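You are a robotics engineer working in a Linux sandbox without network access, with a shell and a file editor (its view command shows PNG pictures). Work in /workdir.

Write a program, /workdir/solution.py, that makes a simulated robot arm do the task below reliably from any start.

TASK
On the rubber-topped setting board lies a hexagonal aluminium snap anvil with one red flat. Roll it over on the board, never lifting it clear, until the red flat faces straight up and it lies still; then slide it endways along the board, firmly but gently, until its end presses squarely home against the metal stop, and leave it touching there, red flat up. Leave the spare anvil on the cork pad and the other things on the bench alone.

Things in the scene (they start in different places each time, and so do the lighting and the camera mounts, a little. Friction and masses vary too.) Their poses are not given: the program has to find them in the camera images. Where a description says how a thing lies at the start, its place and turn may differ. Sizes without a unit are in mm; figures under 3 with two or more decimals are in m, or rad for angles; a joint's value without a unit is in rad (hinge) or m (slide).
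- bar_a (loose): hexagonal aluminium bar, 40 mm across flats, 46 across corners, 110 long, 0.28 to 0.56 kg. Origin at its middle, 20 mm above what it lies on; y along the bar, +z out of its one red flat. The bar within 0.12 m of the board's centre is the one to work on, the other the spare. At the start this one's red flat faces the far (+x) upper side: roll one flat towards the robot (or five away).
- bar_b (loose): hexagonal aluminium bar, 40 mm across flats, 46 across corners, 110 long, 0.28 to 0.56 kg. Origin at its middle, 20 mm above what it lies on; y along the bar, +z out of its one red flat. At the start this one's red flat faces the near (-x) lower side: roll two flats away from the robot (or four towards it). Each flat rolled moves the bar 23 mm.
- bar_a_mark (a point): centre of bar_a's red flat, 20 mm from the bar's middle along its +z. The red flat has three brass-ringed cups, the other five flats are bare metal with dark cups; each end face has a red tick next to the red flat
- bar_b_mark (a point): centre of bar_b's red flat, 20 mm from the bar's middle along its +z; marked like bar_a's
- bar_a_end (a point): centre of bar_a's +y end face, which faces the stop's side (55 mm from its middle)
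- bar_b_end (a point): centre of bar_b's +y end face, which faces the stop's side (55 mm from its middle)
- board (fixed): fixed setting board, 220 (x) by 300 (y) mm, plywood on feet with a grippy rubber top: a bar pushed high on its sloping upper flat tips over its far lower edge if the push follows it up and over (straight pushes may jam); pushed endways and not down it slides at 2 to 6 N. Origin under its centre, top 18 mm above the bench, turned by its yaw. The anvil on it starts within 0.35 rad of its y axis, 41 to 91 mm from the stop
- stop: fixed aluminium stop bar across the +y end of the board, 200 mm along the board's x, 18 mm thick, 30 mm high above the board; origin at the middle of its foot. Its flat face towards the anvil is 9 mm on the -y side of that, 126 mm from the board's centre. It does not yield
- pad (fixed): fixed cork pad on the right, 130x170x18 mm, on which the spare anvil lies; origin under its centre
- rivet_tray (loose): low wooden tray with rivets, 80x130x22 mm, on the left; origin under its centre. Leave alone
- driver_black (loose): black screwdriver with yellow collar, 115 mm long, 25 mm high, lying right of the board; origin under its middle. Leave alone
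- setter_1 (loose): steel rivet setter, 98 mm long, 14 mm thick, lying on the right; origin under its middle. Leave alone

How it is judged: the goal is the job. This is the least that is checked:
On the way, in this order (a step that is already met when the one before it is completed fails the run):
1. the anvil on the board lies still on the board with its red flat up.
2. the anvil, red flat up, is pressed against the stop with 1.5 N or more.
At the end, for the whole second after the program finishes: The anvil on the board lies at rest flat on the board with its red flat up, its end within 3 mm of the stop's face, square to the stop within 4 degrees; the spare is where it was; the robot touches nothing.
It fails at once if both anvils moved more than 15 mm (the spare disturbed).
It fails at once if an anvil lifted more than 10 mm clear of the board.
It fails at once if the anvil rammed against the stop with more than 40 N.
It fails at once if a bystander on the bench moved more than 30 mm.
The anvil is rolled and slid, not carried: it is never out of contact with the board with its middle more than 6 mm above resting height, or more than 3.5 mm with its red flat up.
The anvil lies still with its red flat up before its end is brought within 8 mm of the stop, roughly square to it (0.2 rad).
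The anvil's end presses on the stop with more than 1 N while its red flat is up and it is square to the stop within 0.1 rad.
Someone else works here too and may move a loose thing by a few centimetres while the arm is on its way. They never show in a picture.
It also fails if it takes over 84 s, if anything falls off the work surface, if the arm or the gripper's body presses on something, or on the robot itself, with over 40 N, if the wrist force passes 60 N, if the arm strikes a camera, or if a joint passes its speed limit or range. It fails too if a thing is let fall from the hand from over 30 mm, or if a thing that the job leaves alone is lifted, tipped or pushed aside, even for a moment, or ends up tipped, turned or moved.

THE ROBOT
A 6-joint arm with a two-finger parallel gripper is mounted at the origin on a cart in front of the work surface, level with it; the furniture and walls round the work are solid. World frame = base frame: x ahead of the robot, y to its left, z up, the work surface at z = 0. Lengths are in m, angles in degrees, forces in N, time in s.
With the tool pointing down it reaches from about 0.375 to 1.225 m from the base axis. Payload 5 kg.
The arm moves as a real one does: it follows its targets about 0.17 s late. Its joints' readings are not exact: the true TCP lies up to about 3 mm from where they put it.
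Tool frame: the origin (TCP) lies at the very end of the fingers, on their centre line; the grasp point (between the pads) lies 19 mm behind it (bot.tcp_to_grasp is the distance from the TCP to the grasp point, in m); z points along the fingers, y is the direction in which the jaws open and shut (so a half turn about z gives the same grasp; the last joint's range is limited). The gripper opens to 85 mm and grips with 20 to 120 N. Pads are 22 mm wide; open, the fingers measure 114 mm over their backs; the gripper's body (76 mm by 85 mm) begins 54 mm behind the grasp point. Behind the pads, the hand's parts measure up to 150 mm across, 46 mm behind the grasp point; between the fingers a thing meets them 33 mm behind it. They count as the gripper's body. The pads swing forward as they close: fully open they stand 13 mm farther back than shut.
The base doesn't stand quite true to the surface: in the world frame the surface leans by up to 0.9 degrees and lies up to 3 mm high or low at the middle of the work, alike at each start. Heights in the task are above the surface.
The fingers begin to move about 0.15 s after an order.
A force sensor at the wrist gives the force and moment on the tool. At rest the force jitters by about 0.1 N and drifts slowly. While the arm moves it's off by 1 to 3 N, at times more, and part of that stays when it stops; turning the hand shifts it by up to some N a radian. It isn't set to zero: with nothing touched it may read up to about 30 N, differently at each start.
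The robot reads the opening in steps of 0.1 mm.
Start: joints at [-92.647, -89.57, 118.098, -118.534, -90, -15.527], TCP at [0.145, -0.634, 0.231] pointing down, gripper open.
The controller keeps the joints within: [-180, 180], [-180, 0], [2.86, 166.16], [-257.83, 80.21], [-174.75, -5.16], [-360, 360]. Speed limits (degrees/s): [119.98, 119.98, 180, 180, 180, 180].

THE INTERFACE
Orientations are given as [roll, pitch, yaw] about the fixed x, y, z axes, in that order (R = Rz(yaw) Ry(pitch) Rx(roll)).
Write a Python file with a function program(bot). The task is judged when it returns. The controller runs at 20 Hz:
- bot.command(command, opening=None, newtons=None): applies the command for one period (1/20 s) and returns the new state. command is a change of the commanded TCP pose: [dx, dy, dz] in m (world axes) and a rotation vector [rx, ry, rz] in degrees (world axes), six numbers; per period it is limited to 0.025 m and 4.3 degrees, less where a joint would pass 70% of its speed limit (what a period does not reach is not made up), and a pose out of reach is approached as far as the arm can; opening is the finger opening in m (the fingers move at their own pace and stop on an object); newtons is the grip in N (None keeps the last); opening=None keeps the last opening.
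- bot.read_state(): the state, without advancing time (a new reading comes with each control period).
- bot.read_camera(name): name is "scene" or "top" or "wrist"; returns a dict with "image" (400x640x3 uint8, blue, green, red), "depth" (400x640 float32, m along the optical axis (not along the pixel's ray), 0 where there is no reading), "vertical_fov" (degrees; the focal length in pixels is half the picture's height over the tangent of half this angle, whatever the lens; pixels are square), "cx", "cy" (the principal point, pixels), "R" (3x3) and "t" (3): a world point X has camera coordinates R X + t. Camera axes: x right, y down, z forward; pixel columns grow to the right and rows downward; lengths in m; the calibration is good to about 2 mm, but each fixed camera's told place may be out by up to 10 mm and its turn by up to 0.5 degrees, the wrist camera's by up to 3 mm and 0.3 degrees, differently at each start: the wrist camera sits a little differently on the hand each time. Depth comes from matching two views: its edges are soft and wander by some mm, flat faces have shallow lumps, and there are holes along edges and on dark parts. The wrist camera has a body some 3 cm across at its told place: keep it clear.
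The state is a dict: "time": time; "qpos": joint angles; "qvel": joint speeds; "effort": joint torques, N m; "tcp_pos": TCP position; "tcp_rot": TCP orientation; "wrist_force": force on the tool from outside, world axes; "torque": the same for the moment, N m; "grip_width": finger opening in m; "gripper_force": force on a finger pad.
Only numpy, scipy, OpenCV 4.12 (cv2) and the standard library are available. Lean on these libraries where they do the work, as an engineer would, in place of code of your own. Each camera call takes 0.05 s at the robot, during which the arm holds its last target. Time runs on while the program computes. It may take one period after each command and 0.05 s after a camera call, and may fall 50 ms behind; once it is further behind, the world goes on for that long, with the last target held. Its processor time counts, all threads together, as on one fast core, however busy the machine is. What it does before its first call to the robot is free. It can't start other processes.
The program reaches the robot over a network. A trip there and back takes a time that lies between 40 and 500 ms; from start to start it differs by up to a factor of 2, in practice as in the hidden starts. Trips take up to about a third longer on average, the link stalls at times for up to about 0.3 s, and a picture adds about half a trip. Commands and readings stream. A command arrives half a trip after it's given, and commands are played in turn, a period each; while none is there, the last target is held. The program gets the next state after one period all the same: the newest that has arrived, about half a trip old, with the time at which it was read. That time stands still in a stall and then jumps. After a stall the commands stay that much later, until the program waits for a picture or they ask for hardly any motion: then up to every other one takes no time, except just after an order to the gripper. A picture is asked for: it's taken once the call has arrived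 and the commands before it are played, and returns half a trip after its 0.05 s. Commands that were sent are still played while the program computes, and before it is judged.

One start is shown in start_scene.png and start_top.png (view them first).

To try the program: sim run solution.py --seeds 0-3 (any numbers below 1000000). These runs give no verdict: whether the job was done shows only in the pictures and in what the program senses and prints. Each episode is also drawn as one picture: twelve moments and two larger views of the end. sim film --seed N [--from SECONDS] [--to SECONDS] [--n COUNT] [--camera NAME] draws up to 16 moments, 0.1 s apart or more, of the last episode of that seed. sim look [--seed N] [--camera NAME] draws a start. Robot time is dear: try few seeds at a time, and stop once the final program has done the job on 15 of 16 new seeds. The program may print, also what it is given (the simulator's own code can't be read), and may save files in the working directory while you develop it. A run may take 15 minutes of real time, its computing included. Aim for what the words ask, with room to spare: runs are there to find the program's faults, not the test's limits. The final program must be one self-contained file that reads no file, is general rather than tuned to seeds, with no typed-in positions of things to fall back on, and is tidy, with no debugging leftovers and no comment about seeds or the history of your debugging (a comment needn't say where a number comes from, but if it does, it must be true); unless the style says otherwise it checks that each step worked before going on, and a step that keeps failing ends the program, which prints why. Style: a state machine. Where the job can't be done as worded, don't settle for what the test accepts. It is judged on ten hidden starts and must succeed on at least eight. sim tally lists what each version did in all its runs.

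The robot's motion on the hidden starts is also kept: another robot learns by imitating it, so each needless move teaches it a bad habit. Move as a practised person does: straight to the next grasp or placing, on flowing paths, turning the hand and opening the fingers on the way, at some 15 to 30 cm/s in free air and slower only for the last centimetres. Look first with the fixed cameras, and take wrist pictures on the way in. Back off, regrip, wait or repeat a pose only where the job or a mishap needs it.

View /workdir/start_scene.png

View /workdir/start_top.png

```bash
cd /workdir; ls -la; sim --help; sim run --help; sim look --help; sim film --help; nproc; python3 -V
```

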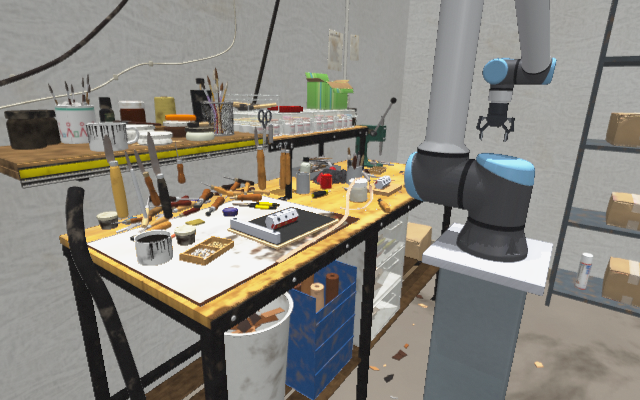

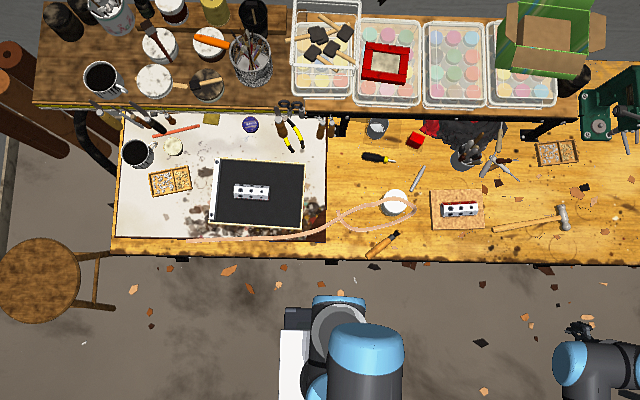

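```text
total 820
drwxr-xr-x  3 agent agent   4096 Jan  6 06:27 .
drwxr-xr-x 23 root  root    4096 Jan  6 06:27 ..
drwxr-xr-x  2 agent agent   4096 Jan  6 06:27 pics
-rw-r--r--  1 agent agent 383711 Jan  1  1970 start_scene.png
-rw-r--r--  1 agent agent 440389 Jan  1  1970 start_top.png
usage: sim [-h] {run,look,film,tally} ...

positional arguments:
  {run,look,film,tally}

options:
  -h, --help            show this help message and exit
usage: sim run [-h] [--seeds SEEDS] [--film] program

positional arguments:
  program

options:
  -h, --help     show this help message and exit
  --seeds SEEDS
  --film
usage: sim look [-h] [--seed SEED] [--camera CAMERA]

options:
  -h, --help       show this help message and exit
  --seed SEED
  --camera CAMERA
usage: sim film [-h] [--seed SEED] [--from START] [--to STOP] [--n N]
                [--camera CAMERA]

options:
  -h, --help       show this help message and exit
  --seed SEED
  --from START
  --to STOP
  --n N
  --camera CAMERA
4
Python 3.13.15
```

```bash
cd /workdir; sim tally; for s in 1 2; do sim look --seed $s --camera top; done; sim look --seed 1 --camera wrist; sim look --seed 1; ls pics; python3 -c "import cv2,scipy,numpy;print(cv2.__version__,scipy.__version__,numpy.__version__)"; python3 -c "import matplotlib"
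```

```text
no runs yet
picture: /workdir/pics/look_1.png
picture: /workdir/pics/look_2.png
picture: /workdir/pics/look_3.png
picture: /workdir/pics/look_4.png
look_1.png
look_2.png
look_3.png
look_4.png
4.12.0 1.16.1 2.3.5
Traceback (most recent call last):
  File "<string>", line 1, in <module>
    import matplotlib
ModuleNotFoundError: No module named 'matplotlib'
```

View /workdir/pics/look_1.png

View /workdir/pics/look_2.png

View /workdir/pics/look_3.png

View /workdir/pics/look_4.png

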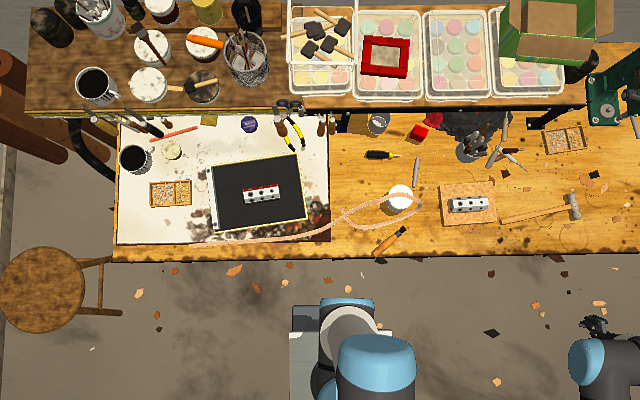

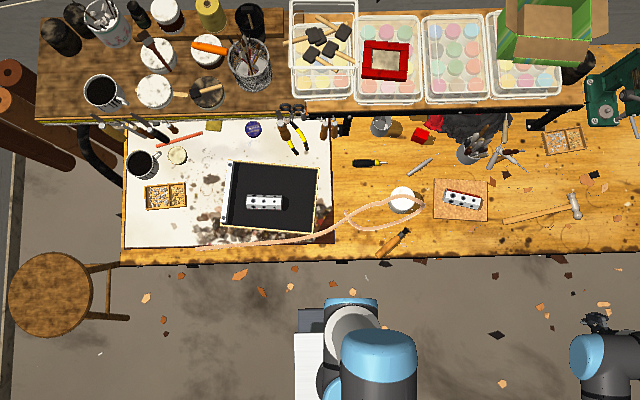

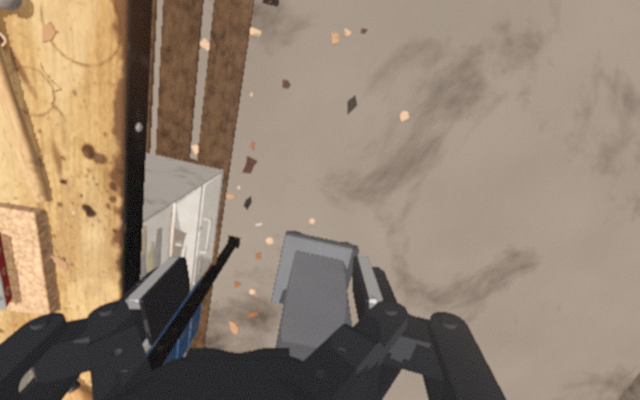

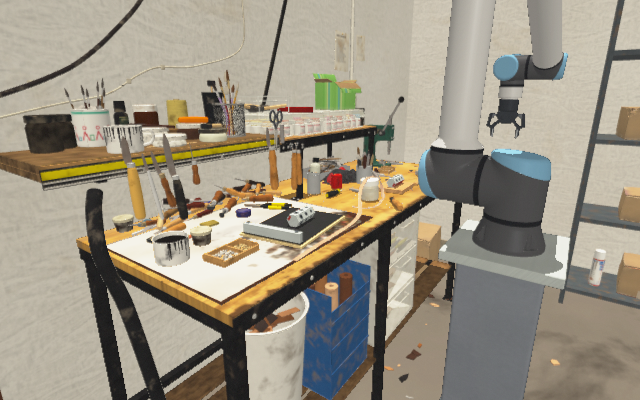

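```bash
cd /workdir; mkdir -p data; cat > grab.py <<'E'
import numpy as np, pickle, time, os
def program(bot):
    s=bot.read_state(); print(s, bot.tcp_to_grasp, [a for a in dir(bot) if not a.startswith('_')])
    d={'state':s}
    for n in ('top','scene','wrist'):
        d[n]=bot.read_camera(n); print(n, bot.read_state()['time'], {k:v for k,v in d[n].items() if k not in('image','depth')})
    k=len([f for f in os.listdir('/workdir/data') if f.startswith('g')])
    pickle.dump(d,open('/workdir/data/g%d_%d.pkl'%(k,os.getpid()),'wb'))
E
sim run grab.py --seeds 0-2; ls data
```

```text
seed 0: ran (2.21 s)
  peaks (forces smoothed over 0.04 s; joint_speed as a share of its limit): {'wrist_N': 0.05, 'joint_speed': 0.0}
  printed:
    {'time': 0.0, 'qpos': array([ -92.6475262 ,  -89.57062412,  118.09854786, -118.53341367,
            -90.00018052,  -15.52782765]), 'qvel': array([-0.02767122, -0.01811368, -0.02756938, -0.04718252, -0.0698005 ,
            0.01118888]), 'effort': array([ 3.89319258e-01, -4.21516491e+01, -4.14550047e+01, -4.12083086e+00,
            2.51350000e-02,  4.77284074e-03]), 'tcp_pos': array([ 0.14488387, -0.63366209,  0.23134211]), 'tcp_rot': array([ 1.79998356e+02, -5.24122383e-03, -7.71196985e+01]), 'wrist_force': array([ 2.39141201,  4.49745664, -7.52693473]), 'torque': array([ 0.15554767, -0.00898644,  0.04467259]), 'gripper_force': 0.0, 'grip_width': 0.085436} 0.0187 ['Unreachable', 'command', 'read_camera', 'read_state', 'tcp_to_grasp']
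    top 0.2167 {'vertical_fov': 43.87820843844698, 'cx': 315.4529531261165, 'cy': 195.62133510358552, 'R': array([[-2.31708247e-04, -9.99997279e-01, -2.32109455e-03],
           [-9.89255826e-01,  5.68549599e-04, -1.46193665e-01],
           [ 1.46194587e-01,  2.26228203e-03, -9.89253266e-01]]), 't': array([0.09169038, 0.59769299, 1.50833125])}
    scene 0.525 {'vertical_fov': 58.034706711824725, 'cx': 320.62786475175574, 'cy': 199.31321514351993, 'R': array([[-0.83565064, -0.54897812, -0.01763579],
           [-0.14362118,  0.24938488, -0.95769522],
           [ 0.53015183, -0.79776576, -0.28724352]]), 't': array([0.49789999, 0.11714604, 1.05757118])}
    wrist 0.825 {'vertical_fov': 70.6111433418515, 'cx': 316.71626753885937, 'cy': 201.12902540339277, 'R': array([[-9.74783843e-01, -2.23149882e-01, -7.67721252e-04],
           [-2.12472059e-01,  9.27077461e-01,  3.08841393e-01],
           [-6.82061834e-02,  3.01216719e-01, -9.51113245e-01]]), 't': array([-0.02399187,  0.57799317,  0.58150488])}
seed 1: ran (2.24 s)
  peaks (forces smoothed over 0.04 s; joint_speed as a share of its limit): {'wrist_N': 0.05, 'joint_speed': 0.0}
  printed:
    {'time': 0.0, 'qpos': array([ -92.64721051,  -89.57033481,  118.09810761, -118.5337279 ,
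            -90.00009135,  -15.52699266]), 'qvel': array([-0.0606415 ,  0.00512806, -0.02053739, -0.02932378,  0.02194549,
            0.0527898 ]), 'effort': array([ 3.91940729e-01, -4.21675011e+01, -4.14490216e+01, -4.11903560e+00,
            3.84934344e-02,  1.11947285e-02]), 'tcp_pos': array([ 0.14488752, -0.63366748,  0.23134438]), 'tcp_rot': array([ 1.79998318e+02, -5.71330938e-03, -7.71202178e+01]), 'wrist_force': array([ 0.64243951, -4.35802626, -1.94282325]), 'torque': array([ 0.01540358, -0.00144187,  0.01740645]), 'gripper_force': 0.0, 'grip_width': 0.085436} 0.0187 ['Unreachable', 'command', 'read_camera', 'read_state', 'tcp_to_grasp']
    top 0.225 {'vertical_fov': 43.87820843844698, 'cx': 315.4529531261165, 'cy': 195.62133510358552, 'R': array([[-0.01902118, -0.99981182, -0.00380962],
           [-0.99189402,  0.01934907, -0.12558612],
           [ 0.1256362 ,  0.00138994, -0.99207541]]), 't': array([0.09171454, 0.55846774, 1.51358653])}
    scene 0.5417 {'vertical_fov': 58.034706711824725, 'cx': 320.62786475175574, 'cy': 199.31321514351993, 'R': array([[-8.16871811e-01, -5.76818660e-01,  8.23491082e-04],
           [-1.67920021e-01,  2.36436576e-01, -9.57026965e-01],
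           [ 5.51836308e-01, -7.81906631e-01, -2.89997775e-01]]), 't': array([0.54863861, 0.12498801, 1.0493077 ])}
    wrist 0.8583 {'vertical_fov': 70.6111433418515, 'cx': 316.71626753885937, 'cy': 201.12902540339277, 'R': array([[-9.74783786e-01, -2.23150133e-01, -7.67793596e-04],
           [-2.12472315e-01,  9.27077381e-01,  3.08841457e-01],
           [-6.82062081e-02,  3.01216779e-01, -9.51113224e-01]]), 't': array([-0.0239937 ,  0.57799427,  0.58149964])}
seed 2: ran (2.16 s)
  peaks (forces smoothed over 0.04 s; joint_speed as a share of its limit): {'wrist_N': 0.05, 'joint_speed': 0.0}
  printed:
    {'time': 0.0, 'qpos': array([ -92.64678561,  -89.570324  ,  118.09831064, -118.53344311,
            -90.0004348 ,  -15.5267394 ]), 'qvel': array([-0.06658708, -0.02463951,  0.05049535, -0.01013724, -0.00115656,
           -0.0238688 ]), 'effort': array([ 3.89362686e-01, -4.21781570e+01, -4.14554771e+01, -4.12107186e+00,
            2.62319067e-02, -8.77051213e-03]), 'tcp_pos': array([ 0.14489064, -0.6336629 ,  0.23134146]), 'tcp_rot': array([ 1.79998120e+02, -5.14094731e-03, -7.71200461e+01]), 'wrist_force': array([-0.17968333, -1.60274071, -6.47816579]), 'torque': array([ 0.02583546, -0.09912266,  0.0246614 ]), 'gripper_force': 0.0, 'grip_width': 0.085436} 0.0187 ['Unreachable', 'command', 'read_camera', 'read_state', 'tcp_to_grasp']
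    top 0.2083 {'vertical_fov': 43.87820843844698, 'cx': 315.4529531261165, 'cy': 195.62133510358552, 'R': array([[-0.02986575, -0.99948264, -0.01193685],
           [-0.98898897,  0.0312797 , -0.14464578],
           [ 0.14494433,  0.00748546, -0.9894115 ]]), 't': array([0.09896961, 0.58183147, 1.5364201 ])}
    scene 0.5 {'vertical_fov': 58.034706711824725, 'cx': 320.62786475175574, 'cy': 199.31321514351993, 'R': array([[-0.8223716 , -0.56889586,  0.00790249],
           [-0.17420045,  0.23854564, -0.9553796 ],
           [ 0.54162639, -0.78705367, -0.29527507]]), 't': array([0.5071849 , 0.12682251, 1.05766341])}
    wrist 0.775 {'vertical_fov': 70.6111433418515, 'cx': 316.71626753885937, 'cy': 201.12902540339277, 'R': array([[-9.74783838e-01, -2.23149905e-01, -7.67827536e-04],
           [-2.12472108e-01,  9.27077424e-01,  3.08841471e-01],
           [-6.82061095e-02,  3.01216816e-01, -9.51113219e-01]]), 't': array([-0.02399436,  0.57800329,  0.58149489])}
3 run
g0_939.pkl
g1_941.pkl
g2_935.pkl
```

```bash
cd /workdir; cat > viz.py <<'E'
import numpy as np, pickle, cv2, glob
from scipy.spatial.transform import Rotation as Ro
def cloud(c):
    d=c['depth']; h,w=d.shape; f=h/2/np.tan(np.radians(c['vertical_fov'])/2)
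    u,v=np.meshgrid(np.arange(w),np.arange(h))
    P=np.stack([(u-c['cx'])/f*d,(v-c['cy'])/f*d,d],-1)
    return (P-c['t'])@c['R'], d>0
def hmap(z,lo,hi,ok):
    im=cv2.applyColorMap(np.clip((z-lo)/(hi-lo)*255,0,255).astype(np.uint8),cv2.COLORMAP_TURBO); im[~ok]=0; return im
if __name__=='__main__':
    rows=[]
    for f in sorted(glob.glob('data/g*')):
        d=pickle.load(open(f,'rb')); c=d['top']; P,ok=cloud(c)
        print(f,-c['R'].T@c['t'], -d['scene']['R'].T@d['scene']['t'])
        sl=np.s_[140:250,190:330]
        rows.append(np.hstack([cv2.resize(x[sl],None,fx=4,fy=4,interpolation=cv2.INTER_NEAREST) for x in (c['image'],hmap(P[...,2],-.01,.07,ok))]))
    cv2.imwrite('pics/v.png',np.vstack(rows))
    # overhead height map
    W=np.zeros((600,1000))-1
    for n in('top','scene'):
        P,ok=cloud(d[n]); p=P[ok]; p=p[(p[:,2]<.9)]
        i=((1.2-p[:,0])*500).astype(int); j=((1-p[:,1])*500).astype(int); m=(i>=0)&(i<600)&(j>=0)&(j<1000)
        np.maximum.at(W,(i[m],j[m]),p[m,2])
    W=cv2.dilate(W,np.ones((2,2)))
    im=hmap(W,-.02,.5,W>-.3)
    for x in np.arange(0,1.2,.1): cv2.putText(im,'%.1f'%x,(0,int((1.2-x)*500)),0,.4,(255,255,255)); cv2.line(im,(0,int((1.2-x)*500)),(1000,int((1.2-x)*500)),(90,90,90))
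    for y in np.arange(-1,1,.1): cv2.putText(im,'%.1f'%y,(int((1-y)*500),595),0,.4,(255,255,255)); cv2.line(im,(int((1-y)*500),0),(int((1-y)*500),600),(90,90,90))
    cv2.imwrite('pics/h.png',im)
    s=d['state']; Rt=Ro.from_euler('xyz',s['tcp_rot'],degrees=True).as_matrix(); c=d['wrist']
    print('cam in tool',Rt.T@(-c['R'].T@c['t']-s['tcp_pos']), Rt.T@c['R'].T)
E
python3 viz.py
```

View /workdir/pics/v.png

View /workdir/pics/h.png

```text
data/g0_939.pkl [0.36552406 0.07878765 1.57207717] [-0.10989068  1.1073739   0.423462  ]
data/g1_941.pkl [0.35568533 0.06921809 1.60549257] [-0.13367142  1.0907203   0.42945725]
data/g2_935.pkl [0.37078265 0.08793805 1.57971337] [-0.12777819  1.08781582  0.42475153]
cam in tool [ 0.07933428  0.02409324 -0.1432003 ] [[ 2.40972390e-04 -9.51085185e-01 -3.08928654e-01]
 [ 9.99999654e-01  4.75225254e-04 -6.83029522e-04]
 [ 7.96429957e-04 -3.08928383e-01  9.51084970e-01]]
```

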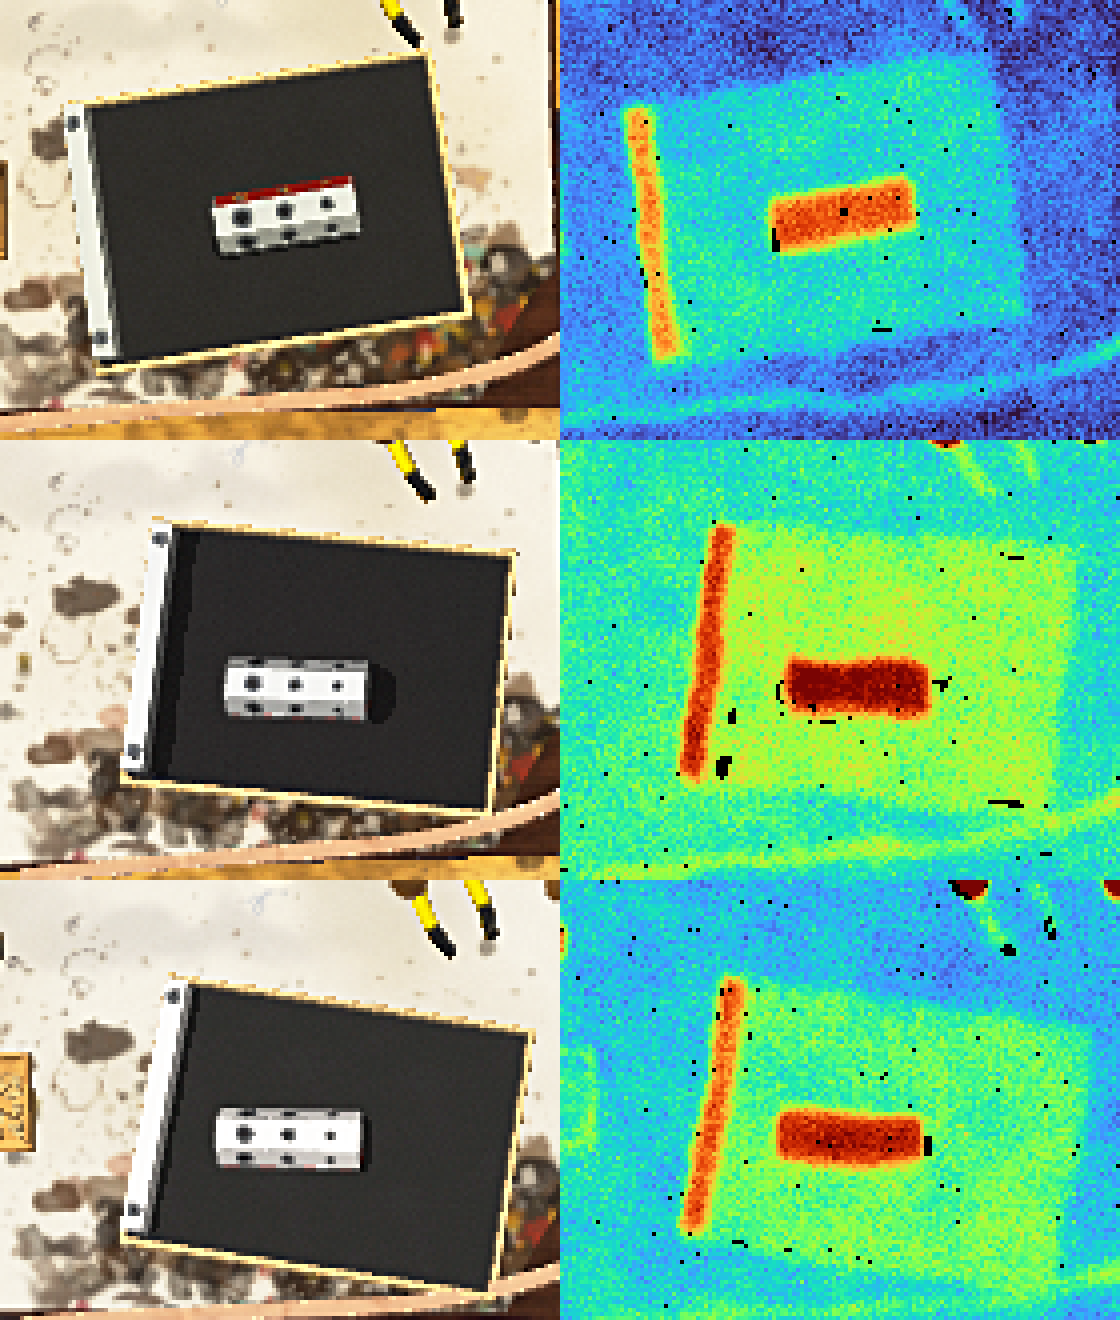

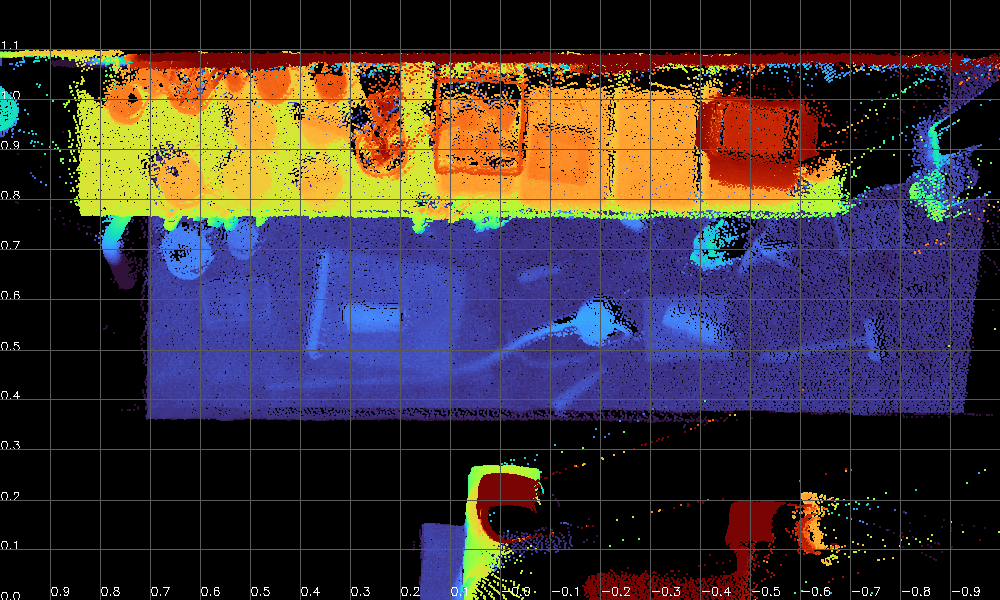

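```bash
cd /workdir; cat > exp1.py <<'E'
import numpy as np, pickle, os, cv2
from scipy.spatial.transform import Rotation as Ro
def cloud(c):
    d=c['depth']; h,w=d.shape; f=h/2/np.tan(np.radians(c['vertical_fov'])/2)
    u,v=np.meshgrid(np.arange(w),np.arange(h))
    P=np.stack([(u-c['cx'])/f*d,(v-c['cy'])/f*d,d],-1)
    return (P-c['t'])@c['R'], d>0
def top(c):
    P,ok=cloud(c); g=c['image'].max(2)
    m=((g<80)&(abs(P[...,2]-.018)<.04)&ok).astype(np.uint8)
    m=cv2.morphologyEx(cv2.morphologyEx(m,cv2.MORPH_CLOSE,np.ones((3,3))),cv2.MORPH_OPEN,np.ones((7,7)))
    n,l,st,_=cv2.connectedComponentsWithStats(m); k=1+st[1:,4].argmax(); b=(l==k)&ok
    z=np.median(P[b][:,2]); hull=np.zeros_like(m); cv2.fillConvexPoly(hull,cv2.convexHull(cv2.findNonZero(b.astype(np.uint8))),1)
    hull=cv2.erode(hull,np.ones((7,7)))
    p=P[(hull>0)&ok&(P[...,2]>z+.025)]; c0=p.mean(0); w,V=np.linalg.eigh(np.cov(p[:,:2].T)); a=V[:,1]*np.sign(V[1,1])
    return c0[:2], np.arctan2(a[1],a[0]), z
def program(bot):
    s=bot.read_state(); D={'top':bot.read_camera('top'),'w':[],'log':[]}
    c,yaw,z=top(D['top']); print(c,np.degrees(yaw),z)
    cur=np.r_[s['tcp_pos'],s['tcp_rot'][2]]
    def go(g,T,mid=None,op=None):
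        nonlocal cur
        a=cur.copy(); n=int(T*20); m=(a+g)/2 if mid is None else mid
        for i in range(1,n+1):
            u=i/n; u=u*u*(3-2*u); p=(1-u)**2*a+2*u*(1-u)*m+u*u*g; d=p-cur; cur=p
            st=bot.command([*d[:3],0,0,d[3]],opening=op); D['log'].append((cur.copy(),st))
    def pic(): D['w'].append((bot.read_camera('wrist'),bot.read_state(),cur.copy()))
    g=np.r_[c,.018+.10,np.degrees(yaw)]
    go(g,5,np.r_[.55,-.25,.26,(cur[3]+g[3])/2],.075); pic(); go(g,.6); pic()
    g[2]=.018+.05; go(g,.8); go(g,.4); pic()
    pickle.dump(D,open('/workdir/data/e1_%d.pkl'%os.getpid(),'wb'))
E
sim run exp1.py --seeds 0-2; cat > v2.py <<'E'
from viz import *
rows=[]
for f in sorted(glob.glob('data/e1*')):
    D=pickle.load(open(f,'rb'))
    c,s,cur=D['w'][1]; P,ok=cloud(c)
    rows.append(np.hstack([c['image'],hmap(P[...,2],0,.08,ok),D['w'][2][0]['image']]))
    for c,s,cur in D['w']: print(f,s['time'],s['tcp_pos']-cur[:3],s['tcp_rot'],cur[3],s['grip_width'],s['qpos'],-c['R'].T@c['t'])
cv2.imwrite('pics/v.png',np.vstack(rows))
E
python3 v2.py
```

View /workdir/pics/v.png

```text
seed 0: ran (9.33 s)
  peaks (forces smoothed over 0.04 s; joint_speed as a share of its limit): {'wrist_N': 0.47, 'joint_speed': 0.28}
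  printed:
    [0.56860265 0.25924339] 87.25492184417052 0.023916073899197858
seed 1: ran (9.37 s)
  peaks (forces smoothed over 0.04 s; joint_speed as a share of its limit): {'wrist_N': 0.48, 'joint_speed': 0.28}
  printed:
    [0.56882442 0.25193922] 99.5051726644043 0.01501577530300948
seed 2: ran (9.28 s)
  peaks (forces smoothed over 0.04 s; joint_speed as a share of its limit): {'wrist_N': 0.47, 'joint_speed': 0.28}
  printed:
    [0.56912635 0.24149116] 85.97031495491868 0.029774045310289002
seed 0 drawn, picture: /workdir/pics/film_6_0.png
seed 1 drawn, picture: /workdir/pics/film_6_1.png
seed 2 drawn, picture: /workdir/pics/film_6_2.png
3 run
data/e1_1014.pkl 5.55 [-6.79152642e-05 -1.10126734e-03  2.89527630e-04] [-1.79997686e+02 -7.04594669e-03  9.93064965e+01] 99.5051726644043 0.07502 [   7.54024308  -84.98060314  127.16055231 -132.17741876  -89.99302873
  -91.76625375] [0.58043947 0.32955189 0.26242748]
data/e1_1014.pkl 6.475 [ 4.96811062e-06 -3.88082750e-06  4.62959353e-06] [ 1.79997754e+02 -5.89552860e-03  9.95043907e+01] 99.5051726644043 0.07502 [   7.64419991  -84.91312432  127.12434833 -132.21327789  -89.99403466
  -91.86019056] [0.57948699 0.3341454  0.26119867]
data/e1_1014.pkl 7.9833 [-7.00041757e-06  2.74791459e-06  1.91222666e-05] [ 1.79999371e+02 -6.05880327e-03  9.95050787e+01] 99.5051726644043 0.07502 [   7.64492914  -80.68245762  129.22643221 -138.54440651  -89.99392397
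  -91.86014955] [0.57948117 0.33414302 0.21128473]
data/e1_1015.pkl 5.525 [-6.03290758e-05 -1.23438458e-03  3.20124057e-04] [-1.79997663e+02 -5.21688875e-03  8.70528810e+01] 87.25492184417052 0.07502 [   8.22412021  -84.73616945  126.88060452 -132.14315285  -89.99442914
  -78.82876099] [0.59729004 0.33244463 0.26243377]
data/e1_1015.pkl 6.4417 [ 5.48537141e-07  5.64218012e-07 -2.12057556e-07] [ 1.79998304e+02 -5.42006451e-03  8.72548667e+01] 87.25492184417052 0.07502 [   8.34028086  -84.66097111  126.8398378  -132.18157284  -89.99500709
  -78.91458567] [0.59646736 0.33731032 0.26120625]
data/e1_1015.pkl 7.95 [ 2.77149726e-06 -2.94525245e-06  2.47358707e-05] [ 1.79998834e+02 -5.92839398e-03  8.72547838e+01] 87.25492184417052 0.07502 [   8.33962841  -80.45085554  128.9330507  -138.48447932  -89.99440641
  -78.91515521] [0.59646144 0.33730782 0.21129111]
data/e1_1016.pkl 5.5083 [-7.80801393e-05 -1.18765949e-03  3.18269956e-04] [-1.79997290e+02 -4.94811363e-03  8.57706245e+01] 85.97031495491868 0.07502 [   6.53031242  -85.33750094  127.55742837 -132.21818861  -89.99463291
  -79.24031233] [0.59952971 0.3141934  0.26242089]
data/e1_1016.pkl 6.4083 [-4.55474097e-06 -5.10819504e-06 -8.77029797e-07] [ 1.79998652e+02 -5.54656168e-03  8.59698342e+01] 85.97031495491868 0.07502 [   6.6430903   -85.26523409  127.5209935  -132.25811093  -89.99479898
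  -79.32674373] [0.59873008 0.3189212  0.26119448]
data/e1_1016.pkl 7.9083 [-6.20753620e-06 -3.21892998e-06  2.00414381e-05] [ 1.79998856e+02 -5.64058105e-03  8.59702744e+01] 85.97031495491868 0.07502 [   6.6432264   -81.00649996  129.63456455 -138.63023324  -89.99466883
  -79.3270478 ] [0.59872468 0.3189191  0.2112717 ]
```

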